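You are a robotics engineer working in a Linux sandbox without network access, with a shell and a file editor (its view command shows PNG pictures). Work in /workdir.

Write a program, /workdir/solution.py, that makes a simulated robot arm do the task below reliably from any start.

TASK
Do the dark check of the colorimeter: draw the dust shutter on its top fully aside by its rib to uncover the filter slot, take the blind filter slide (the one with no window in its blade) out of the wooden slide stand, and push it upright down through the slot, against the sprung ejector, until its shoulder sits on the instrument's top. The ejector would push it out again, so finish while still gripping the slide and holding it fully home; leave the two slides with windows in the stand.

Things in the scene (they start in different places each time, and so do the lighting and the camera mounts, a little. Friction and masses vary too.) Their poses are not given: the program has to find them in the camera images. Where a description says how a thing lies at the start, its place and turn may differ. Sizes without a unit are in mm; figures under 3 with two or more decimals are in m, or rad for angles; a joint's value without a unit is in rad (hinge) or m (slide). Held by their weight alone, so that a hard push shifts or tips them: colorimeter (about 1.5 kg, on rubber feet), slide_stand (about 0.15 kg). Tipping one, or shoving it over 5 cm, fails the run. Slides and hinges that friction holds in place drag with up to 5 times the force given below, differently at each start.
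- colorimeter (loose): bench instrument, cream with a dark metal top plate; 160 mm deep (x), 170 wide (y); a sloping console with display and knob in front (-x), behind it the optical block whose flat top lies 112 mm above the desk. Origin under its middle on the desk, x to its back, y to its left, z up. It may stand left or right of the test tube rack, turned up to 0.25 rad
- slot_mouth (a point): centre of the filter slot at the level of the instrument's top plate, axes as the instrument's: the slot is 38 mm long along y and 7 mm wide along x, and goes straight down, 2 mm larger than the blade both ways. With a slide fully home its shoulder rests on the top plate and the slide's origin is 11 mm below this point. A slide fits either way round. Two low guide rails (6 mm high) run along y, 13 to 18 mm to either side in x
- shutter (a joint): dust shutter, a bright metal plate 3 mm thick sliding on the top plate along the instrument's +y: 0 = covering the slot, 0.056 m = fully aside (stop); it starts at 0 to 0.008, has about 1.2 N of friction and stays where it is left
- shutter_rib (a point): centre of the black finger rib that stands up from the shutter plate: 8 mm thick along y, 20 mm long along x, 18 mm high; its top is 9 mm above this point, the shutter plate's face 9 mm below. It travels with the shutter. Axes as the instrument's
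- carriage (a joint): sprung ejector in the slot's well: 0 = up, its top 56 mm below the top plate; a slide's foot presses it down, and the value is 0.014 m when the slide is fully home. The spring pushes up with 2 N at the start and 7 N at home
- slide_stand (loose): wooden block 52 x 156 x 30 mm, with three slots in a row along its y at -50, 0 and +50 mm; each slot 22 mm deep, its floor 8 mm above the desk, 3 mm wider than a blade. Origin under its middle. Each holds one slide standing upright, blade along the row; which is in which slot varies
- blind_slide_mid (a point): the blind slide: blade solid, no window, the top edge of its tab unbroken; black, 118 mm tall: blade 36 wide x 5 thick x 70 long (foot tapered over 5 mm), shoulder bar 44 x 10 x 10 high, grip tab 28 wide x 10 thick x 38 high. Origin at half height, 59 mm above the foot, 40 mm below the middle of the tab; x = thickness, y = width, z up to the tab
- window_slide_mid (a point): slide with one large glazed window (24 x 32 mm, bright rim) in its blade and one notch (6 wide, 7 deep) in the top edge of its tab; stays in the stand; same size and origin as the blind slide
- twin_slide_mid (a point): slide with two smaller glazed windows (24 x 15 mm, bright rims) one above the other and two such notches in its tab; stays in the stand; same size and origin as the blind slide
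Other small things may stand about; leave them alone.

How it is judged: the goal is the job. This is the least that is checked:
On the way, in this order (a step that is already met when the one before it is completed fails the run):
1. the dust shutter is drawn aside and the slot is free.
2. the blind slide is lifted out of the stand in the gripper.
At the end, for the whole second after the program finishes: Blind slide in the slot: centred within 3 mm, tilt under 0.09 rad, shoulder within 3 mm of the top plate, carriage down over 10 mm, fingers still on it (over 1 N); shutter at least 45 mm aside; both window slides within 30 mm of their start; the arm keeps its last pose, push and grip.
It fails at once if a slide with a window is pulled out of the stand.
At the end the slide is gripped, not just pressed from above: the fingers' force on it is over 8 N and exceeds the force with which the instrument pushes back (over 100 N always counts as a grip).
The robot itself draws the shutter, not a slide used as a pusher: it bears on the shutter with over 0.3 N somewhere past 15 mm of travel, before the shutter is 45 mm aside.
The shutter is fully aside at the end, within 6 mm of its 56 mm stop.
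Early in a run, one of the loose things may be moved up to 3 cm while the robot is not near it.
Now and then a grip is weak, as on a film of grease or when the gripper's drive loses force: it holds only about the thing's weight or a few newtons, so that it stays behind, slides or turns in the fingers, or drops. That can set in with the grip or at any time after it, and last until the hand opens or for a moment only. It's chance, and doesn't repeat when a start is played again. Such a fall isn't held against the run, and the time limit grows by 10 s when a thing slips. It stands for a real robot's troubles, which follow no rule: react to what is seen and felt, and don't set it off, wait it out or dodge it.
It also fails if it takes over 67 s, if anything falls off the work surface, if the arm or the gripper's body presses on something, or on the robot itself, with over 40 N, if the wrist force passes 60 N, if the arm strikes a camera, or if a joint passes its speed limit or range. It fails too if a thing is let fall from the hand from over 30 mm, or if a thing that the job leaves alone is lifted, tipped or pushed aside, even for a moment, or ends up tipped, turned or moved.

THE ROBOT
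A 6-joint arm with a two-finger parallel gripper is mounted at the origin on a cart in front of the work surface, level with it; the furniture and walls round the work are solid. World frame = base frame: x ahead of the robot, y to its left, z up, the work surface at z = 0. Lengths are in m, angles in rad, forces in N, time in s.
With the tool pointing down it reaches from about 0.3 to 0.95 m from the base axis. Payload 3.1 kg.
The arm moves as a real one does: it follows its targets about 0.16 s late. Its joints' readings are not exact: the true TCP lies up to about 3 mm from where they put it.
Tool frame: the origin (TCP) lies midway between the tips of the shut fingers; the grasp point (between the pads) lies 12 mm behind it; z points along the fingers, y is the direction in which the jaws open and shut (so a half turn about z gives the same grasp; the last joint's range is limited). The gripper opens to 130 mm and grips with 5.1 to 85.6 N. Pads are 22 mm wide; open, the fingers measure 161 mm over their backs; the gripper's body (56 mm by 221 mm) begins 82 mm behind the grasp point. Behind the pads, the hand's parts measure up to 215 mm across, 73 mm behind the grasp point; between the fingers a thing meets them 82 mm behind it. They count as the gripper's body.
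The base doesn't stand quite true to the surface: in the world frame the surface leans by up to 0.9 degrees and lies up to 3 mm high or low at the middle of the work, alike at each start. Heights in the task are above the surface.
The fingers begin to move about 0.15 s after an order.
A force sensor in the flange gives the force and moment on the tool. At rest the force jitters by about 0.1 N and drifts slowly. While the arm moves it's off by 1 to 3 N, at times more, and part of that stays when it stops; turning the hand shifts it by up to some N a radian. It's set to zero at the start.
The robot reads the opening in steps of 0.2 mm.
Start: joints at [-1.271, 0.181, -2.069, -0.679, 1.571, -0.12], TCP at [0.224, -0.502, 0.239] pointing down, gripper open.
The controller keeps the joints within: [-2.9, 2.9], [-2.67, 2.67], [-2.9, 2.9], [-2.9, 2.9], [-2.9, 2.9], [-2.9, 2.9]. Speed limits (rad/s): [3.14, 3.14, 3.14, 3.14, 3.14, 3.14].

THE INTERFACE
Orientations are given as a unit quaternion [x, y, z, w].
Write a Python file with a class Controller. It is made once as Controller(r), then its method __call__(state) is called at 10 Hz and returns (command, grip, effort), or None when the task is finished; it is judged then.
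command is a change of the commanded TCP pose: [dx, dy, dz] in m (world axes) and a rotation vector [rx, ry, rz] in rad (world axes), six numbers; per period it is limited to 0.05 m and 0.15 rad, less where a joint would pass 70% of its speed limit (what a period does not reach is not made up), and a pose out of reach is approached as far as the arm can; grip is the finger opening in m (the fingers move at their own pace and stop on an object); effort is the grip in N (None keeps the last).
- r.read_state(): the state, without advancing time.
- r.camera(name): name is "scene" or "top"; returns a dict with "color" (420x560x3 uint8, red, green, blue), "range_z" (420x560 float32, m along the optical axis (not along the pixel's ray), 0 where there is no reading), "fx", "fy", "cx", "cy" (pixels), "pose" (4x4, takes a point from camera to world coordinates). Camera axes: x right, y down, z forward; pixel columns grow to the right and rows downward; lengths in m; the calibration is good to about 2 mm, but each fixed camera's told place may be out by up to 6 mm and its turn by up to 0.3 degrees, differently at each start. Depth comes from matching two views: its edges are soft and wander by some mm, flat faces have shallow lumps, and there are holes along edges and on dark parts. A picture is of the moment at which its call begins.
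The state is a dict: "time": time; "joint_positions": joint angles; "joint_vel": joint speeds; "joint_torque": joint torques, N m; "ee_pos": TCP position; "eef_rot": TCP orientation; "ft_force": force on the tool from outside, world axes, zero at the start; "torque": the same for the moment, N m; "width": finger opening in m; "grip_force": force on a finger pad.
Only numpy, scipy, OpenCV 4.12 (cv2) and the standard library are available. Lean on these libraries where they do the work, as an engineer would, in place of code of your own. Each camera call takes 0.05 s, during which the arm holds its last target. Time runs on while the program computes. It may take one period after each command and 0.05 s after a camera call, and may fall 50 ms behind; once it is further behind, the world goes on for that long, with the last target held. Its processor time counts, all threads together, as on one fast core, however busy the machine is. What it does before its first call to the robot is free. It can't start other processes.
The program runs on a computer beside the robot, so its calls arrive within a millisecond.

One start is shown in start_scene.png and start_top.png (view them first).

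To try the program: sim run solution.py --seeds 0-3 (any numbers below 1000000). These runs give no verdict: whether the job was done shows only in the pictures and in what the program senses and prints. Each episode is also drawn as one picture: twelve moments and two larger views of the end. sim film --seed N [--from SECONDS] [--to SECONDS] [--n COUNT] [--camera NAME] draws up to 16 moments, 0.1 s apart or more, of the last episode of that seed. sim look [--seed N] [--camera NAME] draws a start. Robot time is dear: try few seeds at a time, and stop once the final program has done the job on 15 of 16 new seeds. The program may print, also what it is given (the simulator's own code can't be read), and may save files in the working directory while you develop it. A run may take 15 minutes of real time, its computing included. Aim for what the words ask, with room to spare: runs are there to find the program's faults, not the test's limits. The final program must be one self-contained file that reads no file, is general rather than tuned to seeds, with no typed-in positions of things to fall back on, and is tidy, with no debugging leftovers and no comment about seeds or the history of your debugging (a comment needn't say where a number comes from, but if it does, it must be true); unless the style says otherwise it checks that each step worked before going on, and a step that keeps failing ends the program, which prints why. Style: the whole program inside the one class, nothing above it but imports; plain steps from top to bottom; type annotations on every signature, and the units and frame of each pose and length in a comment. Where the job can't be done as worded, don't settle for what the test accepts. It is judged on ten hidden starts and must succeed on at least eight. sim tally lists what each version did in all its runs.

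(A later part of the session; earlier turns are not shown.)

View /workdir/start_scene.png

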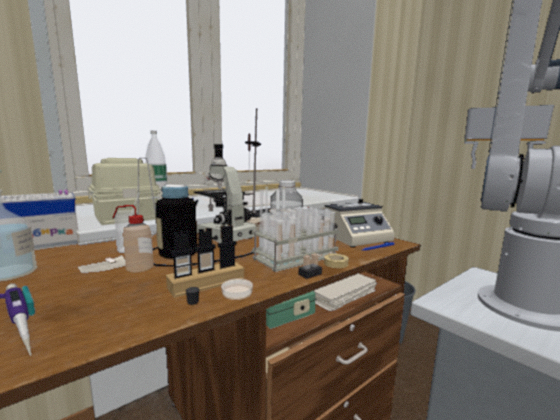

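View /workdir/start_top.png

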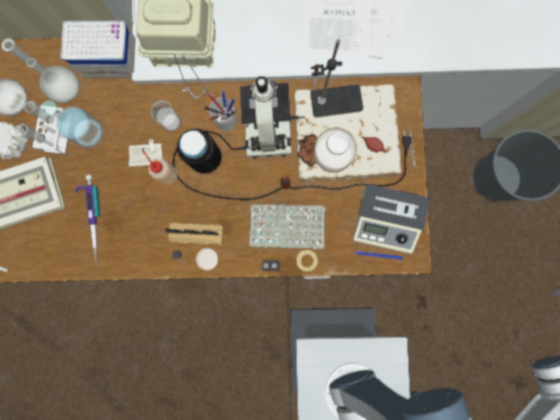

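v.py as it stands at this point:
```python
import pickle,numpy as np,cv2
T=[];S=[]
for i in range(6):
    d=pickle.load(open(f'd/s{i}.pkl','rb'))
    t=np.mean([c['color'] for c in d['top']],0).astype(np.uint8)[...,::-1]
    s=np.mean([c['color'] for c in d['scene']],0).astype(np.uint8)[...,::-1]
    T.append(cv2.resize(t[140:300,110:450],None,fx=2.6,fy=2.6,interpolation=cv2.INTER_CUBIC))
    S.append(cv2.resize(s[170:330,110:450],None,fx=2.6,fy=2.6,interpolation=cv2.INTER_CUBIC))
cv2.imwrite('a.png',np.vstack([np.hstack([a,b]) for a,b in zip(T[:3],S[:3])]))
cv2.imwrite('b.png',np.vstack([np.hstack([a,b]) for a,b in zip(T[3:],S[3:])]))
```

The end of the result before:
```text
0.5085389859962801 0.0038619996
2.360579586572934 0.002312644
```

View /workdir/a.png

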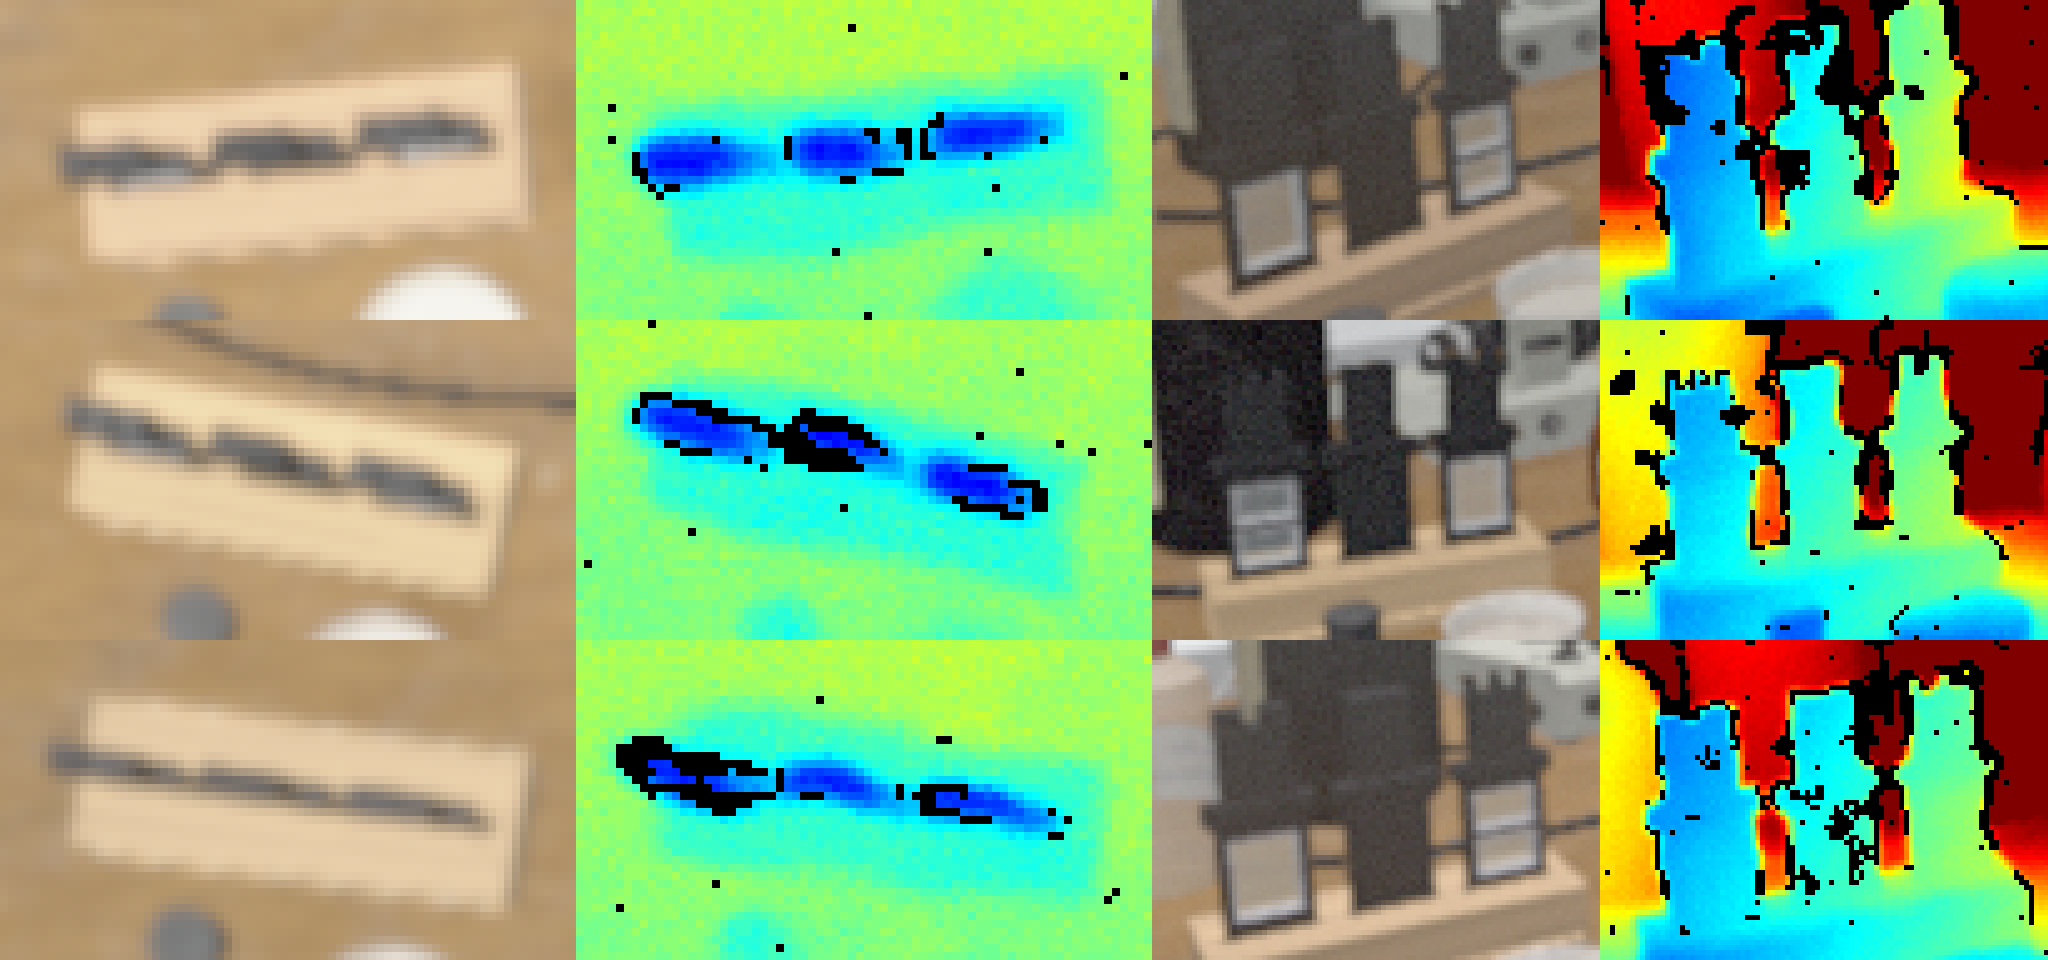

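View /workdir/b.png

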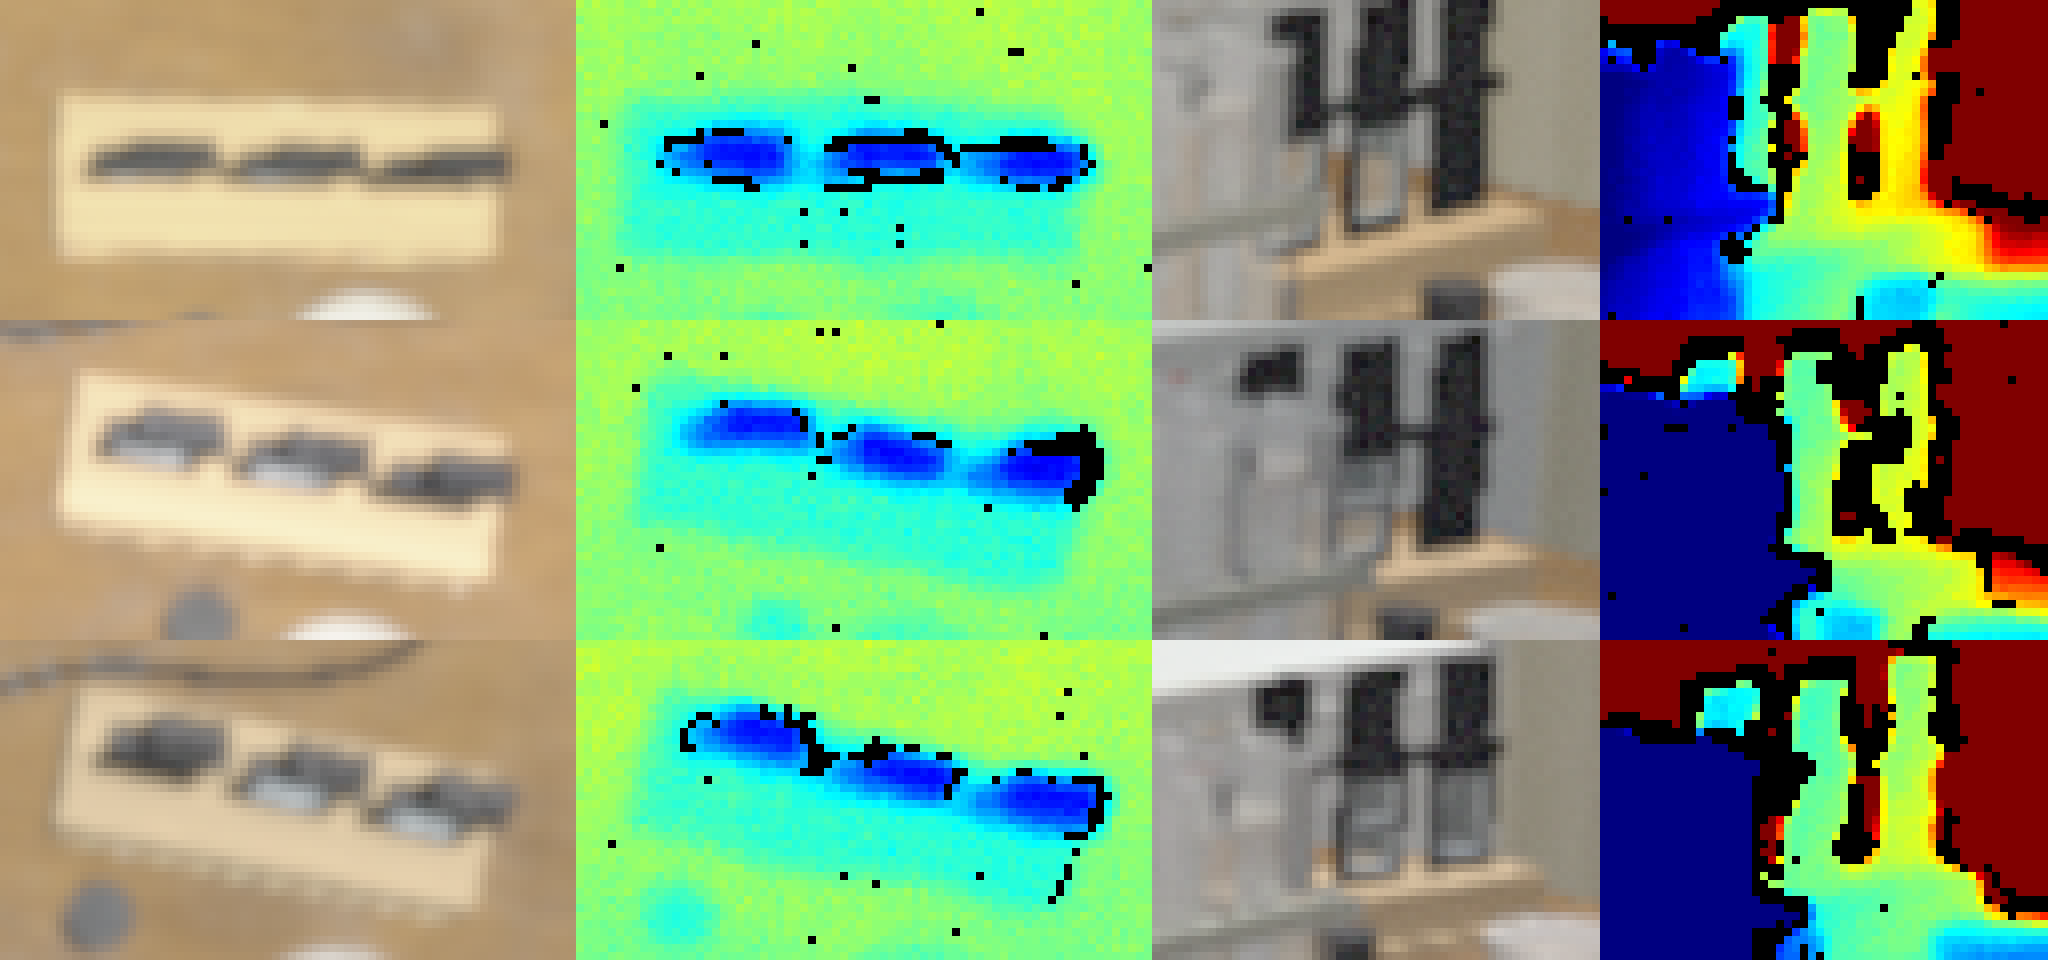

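```bash
cd /workdir; cat > lib.py <<'E'
import pickle,numpy as np,cv2
def load(i):
    d=pickle.load(open(f'd/s{i}.pkl','rb'));o={}
    for cam in('top','scene'):
        c=dict(d[cam][0]);c['color']=np.mean([x['color'] for x in d[cam]],0).astype(np.float32)
        R=np.array([x['range_z'] for x in d[cam]]);n=(R>0).sum(0);c['range_z']=np.where(n>0,R.sum(0)/np.maximum(n,1),0)
        o[cam]=c
    return o
def cloud(c):
    v,u=np.mgrid[:420,:560];z=c['range_z']
    P=np.stack([(u-c['cx'])/c['fx']*z,(v-c['cy'])/c['fy']*z,z],-1)
    return P@c['pose'][:3,:3].T+c['pose'][:3,3]
def proj(c,P):
    Q=(P-c['pose'][:3,3])@c['pose'][:3,:3]
    return (Q[...,0]/Q[...,2]*c['fx']+c['cx']).astype(np.float32),(Q[...,1]/Q[...,2]*c['fy']+c['cy']).astype(np.float32)
def plane(c):
    P=cloud(c)[c['range_z']>0];P=P[(abs(P[:,2])<.025)&(P[:,0]>.35)&(P[:,0]<.9)&(abs(P[:,1]-.2)<.6)]
    A=np.c_[P[:,0]-.55,P[:,1]-.2,np.ones(len(P))];m=np.ones(len(P),bool)
    for t in(.012,.008,.005,.004,.004):
        k=np.linalg.lstsq(A[m],P[m,2],rcond=None)[0];m=abs(A@k-P[:,2])<t
    return k,m.sum()
E
cat > v3.py <<'E'
from lib import *
im=[]
for i in range(6):
    o=load(i);k,n=plane(o['top']);print(i,k.round(4),n,plane(o['scene'])[0].round(4))
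    c=o['top']
    X,Y=np.meshgrid(np.arange(.95,.35,-.002),np.arange(.75,-.3,-.002),indexing='ij')
    P=cloud(c);h=P[...,2]-(k[0]*(P[...,0]-.55)+k[1]*(P[...,1]-.2)+k[2])
    H=np.zeros(X.shape,np.float32)
    ii=((.95-P[...,0])/.002).astype(int);jj=((.75-P[...,1])/.002).astype(int);m=(c['range_z']>0)&(ii>=0)&(ii<H.shape[0])&(jj>=0)&(jj<H.shape[1])
    np.maximum.at(H,(ii[m],jj[m]),h[m]);H=cv2.dilate(H,np.ones((2,2)))
    g=cv2.applyColorMap(np.clip(H/.3*255,0,255).astype(np.uint8),cv2.COLORMAP_TURBO)
    for x in np.arange(.4,.95,.1): cv2.line(g,(0,int((.95-x)/.002)),(600,int((.95-x)/.002)),(255,255,255));cv2.putText(g,'%.1f'%x,(0,int((.95-x)/.002)),0,.4,(255,255,255))
    for y in np.arange(-.2,.75,.1): cv2.putText(g,'%.1f'%y,(int((.75-y)/.002)-10,295),0,.4,(255,255,255))
    im.append(g)
    if i==0:
        for nm,(x0,x1,y0,y1) in dict(bottle=(.68,.85,.38,.52),wash=(.65,.78,.52,.65),rack=(.45,.62,.05,.3),micro=(.7,.95,.15,.35),flask=(.7,.9,-.05,.12)).items():
            mm=(X>x0)&(X<x1)&(Y>y0)&(Y<y1);print(nm,H[mm].max())
cv2.imwrite('a.png',cv2.resize(np.vstack([np.hstack(im[i:i+2]) for i in(0,2,4)]),None,fx=1.5,fy=1.5))
E
python3 v3.py
```

View /workdir/a.png

```text
0 [-0.0118 -0.0026  0.0019] 31634 [-0.015   0.0009 -0.002 ]
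bottle 0.19714594
wash 0.14283478
rack 0.13430443
micro 0.3088917
flask 0.4019804
1 [-0.0132  0.0012  0.0002] 31627 [-0.0117  0.0014 -0.0063]
2 [-0.0089 -0.0004  0.0041] 30543 [-0.0112  0.0017 -0.0067]
3 [-0.0128 -0.006   0.0043] 30605 [-0.011  -0.0046 -0.0014]
4 [-0.0139 -0.     -0.0108] 30939 [-0.0149 -0.004  -0.0007]
5 [-0.0128 -0.0021 -0.0004] 29473 [-0.014  -0.0041  0.0003]
```

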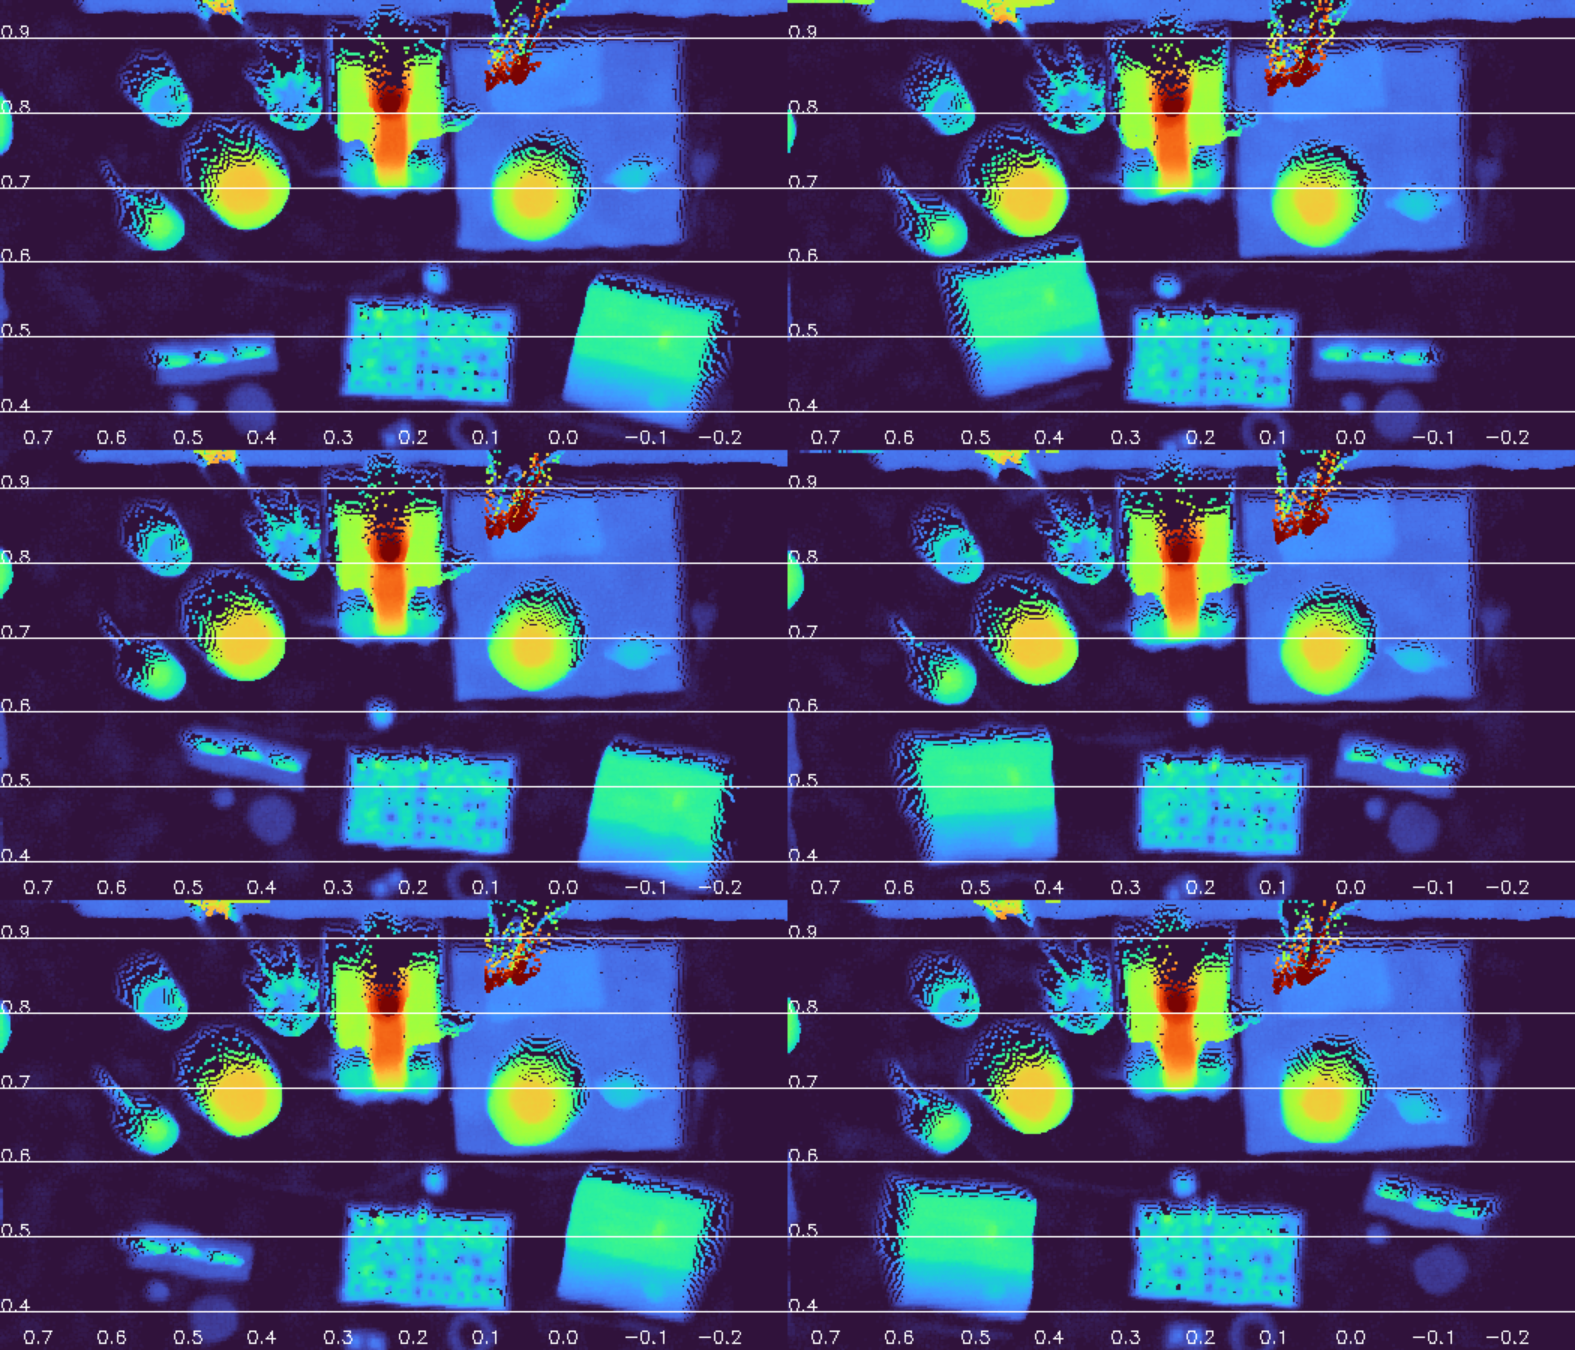

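```bash
cd /workdir; cat > v4.py <<'E'
from lib import *
from scipy import ndimage as ni, optimize as op
from scipy.special import erf
im=[]
def box(X,Y,x0,x1,y0,y1,s): 
    f=lambda t:.5*erf(t/s/1.414)
    return (f(X-x0)-f(X-x1))*(f(Y-y0)-f(Y-y1))
def samp(c,k,x,y,a,X,Y,h):
    px=x+(np.cos(a)*X-np.sin(a)*Y)*1e-3;py=y+(np.sin(a)*X+np.cos(a)*Y)*1e-3
    P=np.stack([px,py,k[0]*(px-.55)+k[1]*(py-.2)+k[2]+h+0*px],-1)
    u,v=proj(c,P);return np.stack([ni.map_coordinates(c['color'][...,j],[v,u],order=3) for j in range(3)],-1)
g0=[(.505,-.11,-.22),(.553,.44,.24),(.485,-.14,-.18),(.513,.44,.03),(.51,-.11,-.2),(.512,.47,-.1)]
for i in range(6):
    o=load(i);c=o['top'];k,n=plane(c)
    X,Y=np.meshgrid(np.arange(28,-28.1,-1.),np.arange(100,-45,-1.),indexing='ij')
    x,y,a=g0[i]
    G=samp(c,k,x,y,a,X,Y,.116).mean(-1)
    def res(p):
        x0,y0,da,s,bg,b1,b2,b3,L,s0,s1,r,rx,rw=p
        U=np.cos(da)*(X-x0)+np.sin(da)*(Y-y0);V=-np.sin(da)*(X-x0)+np.cos(da)*(Y-y0)
        M=bg+b1*(box(U,V,13,18,0,L,s)+box(U,V,-18,-13,0,L,s))+b2*box(U,V,-13,13,s0,s1,s)-b3*box(U,V,rx-10,rx+10,r-rw,r+rw,s)
        return (M-G).ravel()
    r=op.least_squares(res,[0,-25,0,2,80,140,140,180,105,3,48,22,0,4],loss='soft_l1',f_scale=8)
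    print(i,r.x.round(2),r.fun.std().round(1))
    x0,y0,da=r.x[:3];x,y,a=x+(np.cos(a)*x0-np.sin(a)*y0)*1e-3,y+(np.sin(a)*x0+np.cos(a)*y0)*1e-3,a+da
    X,Y=np.meshgrid(np.arange(70,-120,-.25),np.arange(160,-60,-.25),indexing='ij')
    I=np.clip(samp(c,k,x,y,a,X,Y,.114),0,255).astype(np.uint8)[...,::-1].copy()
    for t in range(-60,160,20): cv2.putText(I,'|%d'%t,(int((160-t)*4)-2,20),0,.5,(0,0,255))
    for t in range(-120,70,20): cv2.putText(I,'_%d'%t,(0,int((70-t)*4)),0,.5,(0,0,255))
    im.append(I)
cv2.imwrite('a.png',cv2.resize(np.vstack([np.hstack(im[0::2]),np.hstack(im[1::2])]),None,fx=.75,fy=.75,interpolation=cv2.INTER_AREA))
E
python3 v4.py
```

View /workdir/a.png

```text
0 [-2.3000e+00 -5.9480e+01 -2.0000e-02  2.9400e+00  1.0863e+02  1.6279e+02
  1.2462e+02  1.3154e+02  1.2132e+02  3.6480e+01  1.1849e+02  8.8850e+01
  4.1000e-01  2.9480e+01] 22.7
1 [ 1.38300e+01 -6.22500e+01  8.00000e-02  9.66000e+00  1.56360e+02
 -2.58000e+02 -9.67000e+00  2.56163e+03  2.13570e+02 -5.07300e+01
  4.43700e+01  3.75100e+01 -1.64400e+01 -8.50000e-01] 21.7
2 [-2.4000e-01 -4.6060e+01 -2.0000e-02  3.0100e+00  9.8110e+01  1.5559e+02
  1.2083e+02  1.9190e+02  1.1707e+02  7.5500e+00  5.7200e+01  2.9770e+01
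  1.0900e+00  4.3500e+00] 8.6
3 [ 2.2600e+00 -1.4600e+01  1.0000e-02  3.0500e+00  1.0817e+02  1.7618e+02
  9.2980e+01  4.0470e+01  1.1637e+02  1.2000e-01  5.1000e+01  9.6400e+00
  7.0000e-02 -8.9400e+00] 17.2
4 [ 2.9600e+00 -4.4110e+01 -1.0000e-02  3.2600e+00  8.9720e+01  1.9310e+02
  1.2939e+02  1.1555e+02  1.1622e+02  3.8150e+01  5.4550e+01  2.1250e+01
 -8.8000e-01 -1.7570e+01] 17.8
5 [-1.679e+01 -8.960e+00 -1.500e-01  8.100e+00  8.602e+01  9.825e+01
  9.369e+01  1.677e+02  9.814e+01  1.310e+00  4.995e+01  8.900e+00
  1.508e+01 -1.358e+01] 34.6
```

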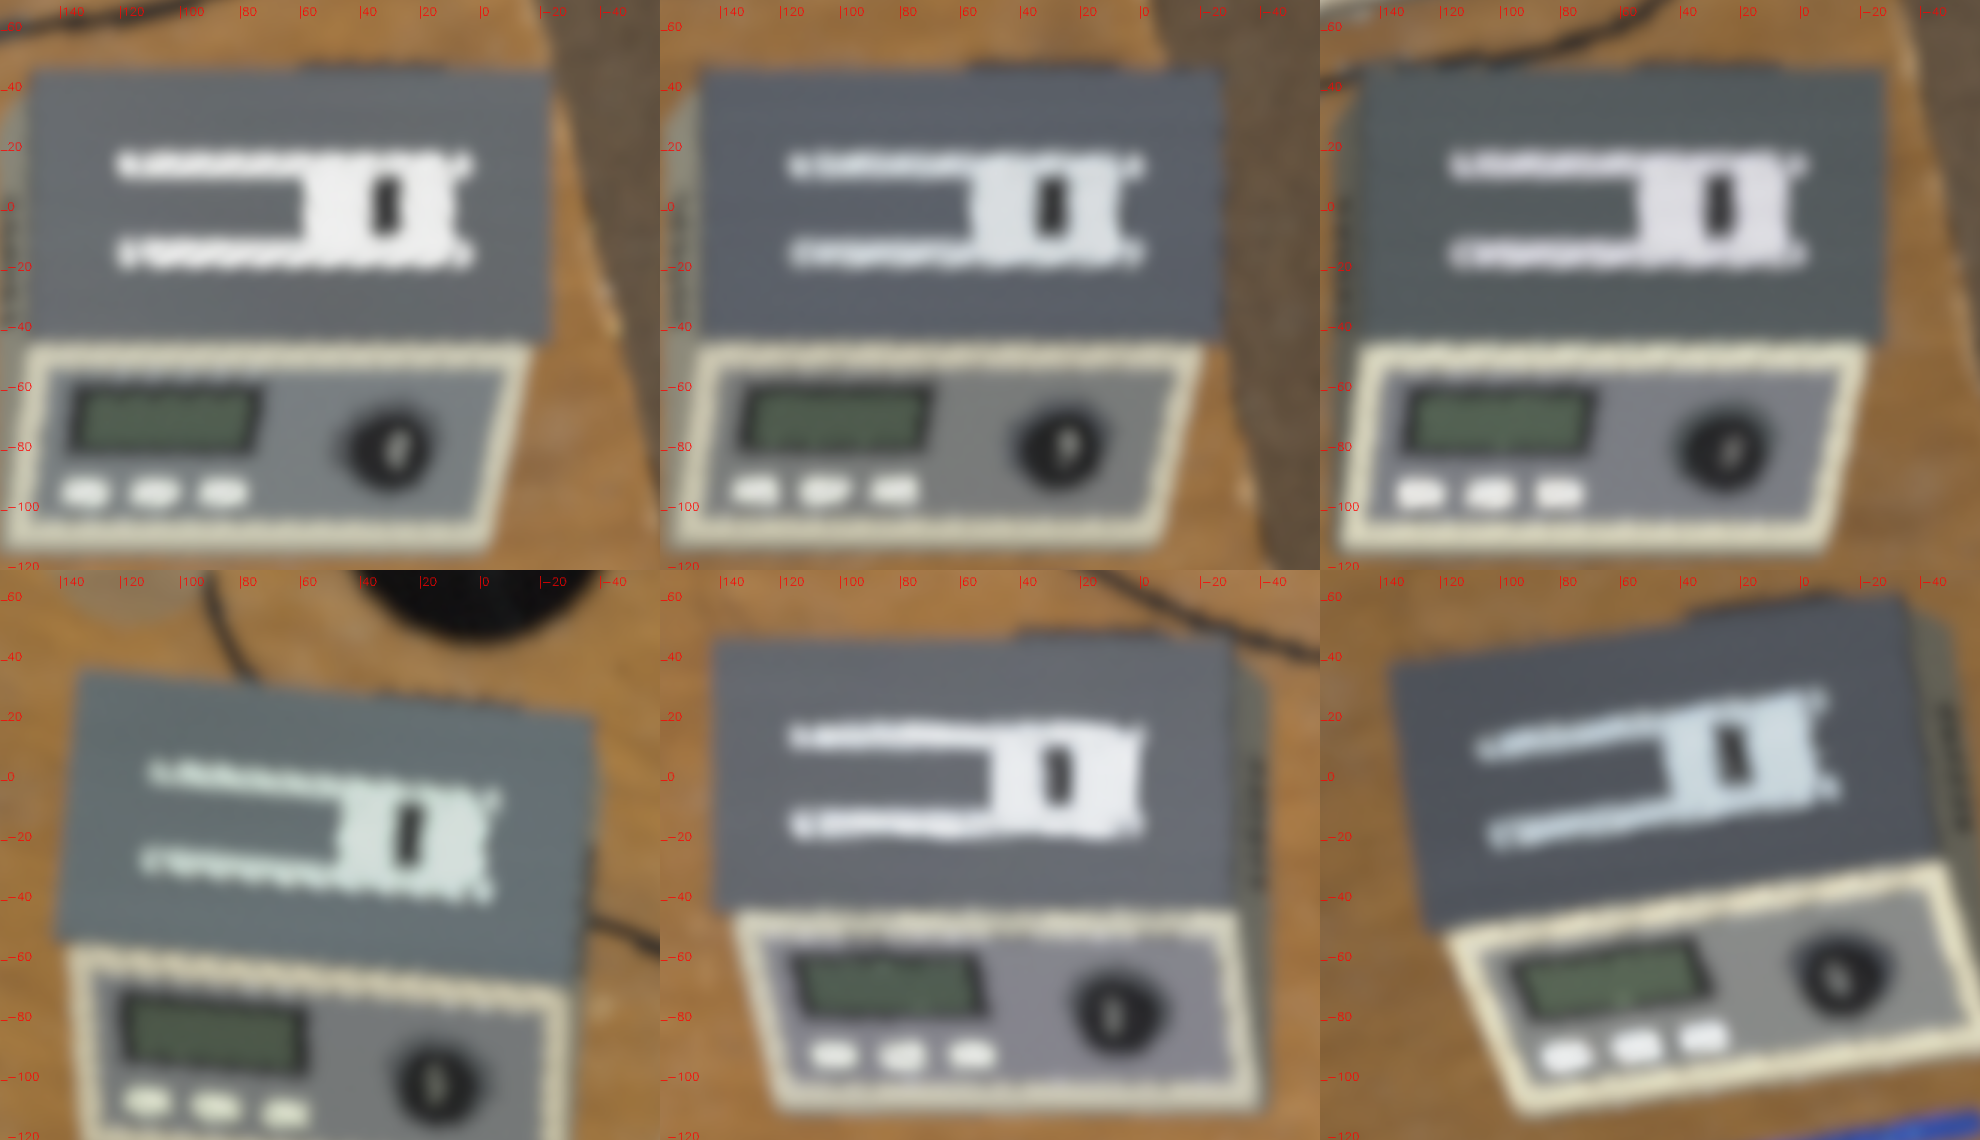

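```bash
cd /workdir; cat > per.py <<'E'
import itertools,time
import numpy as np,cv2
from scipy.optimize import least_squares
from scipy.spatial.transform import Rotation
class P:
    RAILS=[(13,18,-30,86,0,6),(-18,-13,-30,86,0,6)]
    def project(s,c,p):
        q=(p-c['pose'][:3,3])@c['pose'][:3,:3]
        return q[...,:2]/q[...,2:]*(c['fx'],c['fy'])+(c['cx'],c['cy'])
    def cloud(s,c):
        v,u=np.indices(c['range_z'].shape);z=c['range_z']
        return np.dstack([(u-c['cx'])/c['fx']*z,(v-c['cy'])/c['fy']*z,z])@c['pose'][:3,:3].T+c['pose'][:3,3]
    def desk(s,c):
        p=s.cloud(c)[::2,::2].reshape(-1,3);p=p[(abs(p[:,2])<.025)&(p[:,0]>.3)]
        A=np.c_[p[:,:2],np.ones(len(p))];m=np.ones(len(p),bool)
        for t in(.012,.008,.005,.004,.004):
            k=np.linalg.lstsq(A[m],p[m,2],rcond=None)[0];m=abs(A@k-p[:,2])<t
        n=np.array([-k[0],-k[1],1.]);n/=np.linalg.norm(n)
        s.D=np.eye(4);s.D[:3,:3]=Rotation.align_vectors([n],[[0,0,1]])[0].as_matrix();s.D[2,3]=k[2]
    def frame(s,x,y,z,yaw):
        T=np.eye(4);T[:3,:3]=Rotation.from_euler('z',yaw).as_matrix();T[:3,3]=x,y,z
        return s.D@T
    def at(s,T,p): return np.asarray(p)@T[:3,:3].T+T[:3,3]
    def outline(s,c,T,b):
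        return s.project(c,s.at(T,np.array(list(itertools.product(b[:2],b[2:4],b[4:])))*1e-3))
    def render(s,c,T,layers,roi,blur):
        u,v,w,h=roi;K=6
        lab=np.zeros((h*K,w*K),np.uint8)
        for i,boxes in enumerate(layers):
            for b in boxes:
                px=((s.outline(c,T,b)-(u,v)+.5)*K-.5)*16
                cv2.fillConvexPoly(lab,cv2.convexHull(px.round().astype(np.int32)),i+1,shift=4)
        return np.dstack([cv2.GaussianBlur(cv2.resize((lab==i).astype(np.float32),(w,h),interpolation=cv2.INTER_AREA),(0,0),blur) for i in range(len(layers)+1)])
    def search(s,c,height,template,feat):
        X,Y=np.meshgrid(np.arange(.3,.8,.003),np.arange(-.4,.8,.003),indexing='ij')
        uv=s.project(c,s.at(s.D,np.dstack([X,Y,X*0+height]))).astype(np.float32)
        I=cv2.remap(feat,uv,None,cv2.INTER_LINEAR)
        tx,ty=np.meshgrid(np.arange(-15,16)*3.,np.arange(-32,33)*3.,indexing='ij')
        best=(-1,)
        for a in np.arange(-.48,.49,.06):
            t=cv2.GaussianBlur(template(np.cos(a)*tx+np.sin(a)*ty,np.cos(a)*ty-np.sin(a)*tx).astype(np.float32),(0,0),.8)
            _,sc,_,(j,i)=cv2.minMaxLoc(cv2.matchTemplate(I,t,cv2.TM_CCOEFF_NORMED))
            best=max(best,(sc,X[i+15,j+32],Y[i+15,j+32],a))
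        return best
    def refine(s,c,p0,height,model,area,blur=.9):
        T=s.frame(p0[0],p0[1],height,p0[2])
        roi=cv2.boundingRect(s.outline(c,T,area).astype(np.float32));u,v,w,h=roi
        m=s.render(c,T,[[area]],roi,.3)[...,1]>.5
        I=c['color'][v:v+h,u:u+w][m]
        sc=np.array([.001,.001,.015,.001])[:len(p0)]
        def res(d):
            p=p0+d*sc
            A=s.render(c,s.frame(p[0],p[1],height,p[2]),model(*p[3:]),roi,blur)[m]
            s.dbg=(A,m,c['color'][v:v+h,u:u+w])
            return (A@np.linalg.lstsq(A,I,rcond=None)[0]-I).ravel()
        jac=lambda d:np.stack([res(d+e)-res(d-e) for e in .5*np.eye(len(d))],1)
        r=least_squares(res,np.zeros(len(p0)),jac,loss='soft_l1',f_scale=10,max_nfev=8,ftol=1e-3)
        res(r.x)
        return p0+r.x*sc,1-r.fun.var()/I.var(0).mean()
    def instrument(s,c,blur=.9):
        def t(x,y):
            y=y+28
            return ((abs(abs(x)-15.5)<2.5)&(abs(y-28)<58))|((abs(x)<13)&(abs(y-4)<25)&~((abs(x)<10)&(abs(y-4)<4)))
        sc,x,y,a=s.search(c,.116,t,c['color'][...,2].copy())
        def model(q):
            q*=1e3
            return [[(-13,13,q-25,q+25,0,3)]+s.RAILS,[(-10,10,q-4,q+4,3,21)]]
        p,f=s.refine(c,np.array([x+.028*np.sin(a),y-.028*np.cos(a),a,.004]),.112,model,(-32,32,-44,100,0,0),blur)
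        return sc,p,f
    def slides(s):
        return [b for y in(-50,0,50) for b in[(-2.5,2.5,y-18,y+18,30,78),(-5,5,y-22,y+22,78,88),(-5,5,y-14,y+14,88,126)]]
    def stand(s,c):
        def t(x,y): return ((abs(x)<26)&(abs(y)<78))*1.-1.5*((abs(x-6)<6)&(abs(y)<70))
        col=c['color']
        sc,x,y,a=s.search(c,.03,t,col[...,0].copy())
        model=lambda:[[(-26,26,-78,78,0,30)],[(-26,26,-78,78,30,30)],s.slides()]
        p,f=s.refine(c,np.array([x,y,a]),0,model,(-36,40,-92,92,30,60))
        return sc,p,f
if __name__=='__main__':
    from lib import load
    import sys
    s=P();rows=[]
    for i in range(int(sys.argv[1])):
        c=load(i)['top'];t0=time.process_time();s.desk(c);row=[]
        for f in(s.instrument,s.stand):
            r=f(c);print(i,round(r[0],2),r[1].round(4),round(r[2],3),round(time.process_time()-t0,2))
            A,m,I=s.dbg;M=I*0;M[m]=A@np.linalg.lstsq(A,I[m],rcond=None)[0]
            row+=[cv2.resize(np.clip(k,0,255).astype(np.uint8)[...,::-1],(420,220),interpolation=cv2.INTER_NEAREST) for k in(I,M)]
        rows.append(np.hstack(row))
    cv2.imwrite('a.png',np.vstack(rows))
E
OMP_NUM_THREADS=1 python3 per.py 6
```

View /workdir/a.png

```text
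0 0.83 [ 0.4968 -0.1346 -0.2439 -0.0005] 0.952 0.07
0 0.77 [0.4723 0.4632 0.1099] 0.944 0.13
1 0.82 [ 0.5533  0.4005  0.2241 -0.0022] 0.963 0.08
1 0.82 [ 0.4722 -0.0297 -0.0453] 0.961 0.15
2 0.83 [ 0.4817 -0.1558 -0.2053  0.0016] 0.959 0.08
2 0.83 [ 0.5399  0.4168 -0.225 ] 0.91 0.16
3 0.88 [ 0.5132  0.4547  0.0438 -0.0045] 0.942 0.08
3 0.71 [ 0.5287 -0.0602 -0.169 ] 0.922 0.16
4 0.82 [ 0.5105 -0.1243 -0.2144 -0.0007] 0.963 0.07
4 0.88 [ 0.4798  0.4949 -0.1681] 0.941 0.15
5 0.85 [ 0.5056  0.4792 -0.1097  0.0009] 0.962 0.07
5 0.61 [ 0.5436 -0.0988 -0.2193] 0.851 0.14
```

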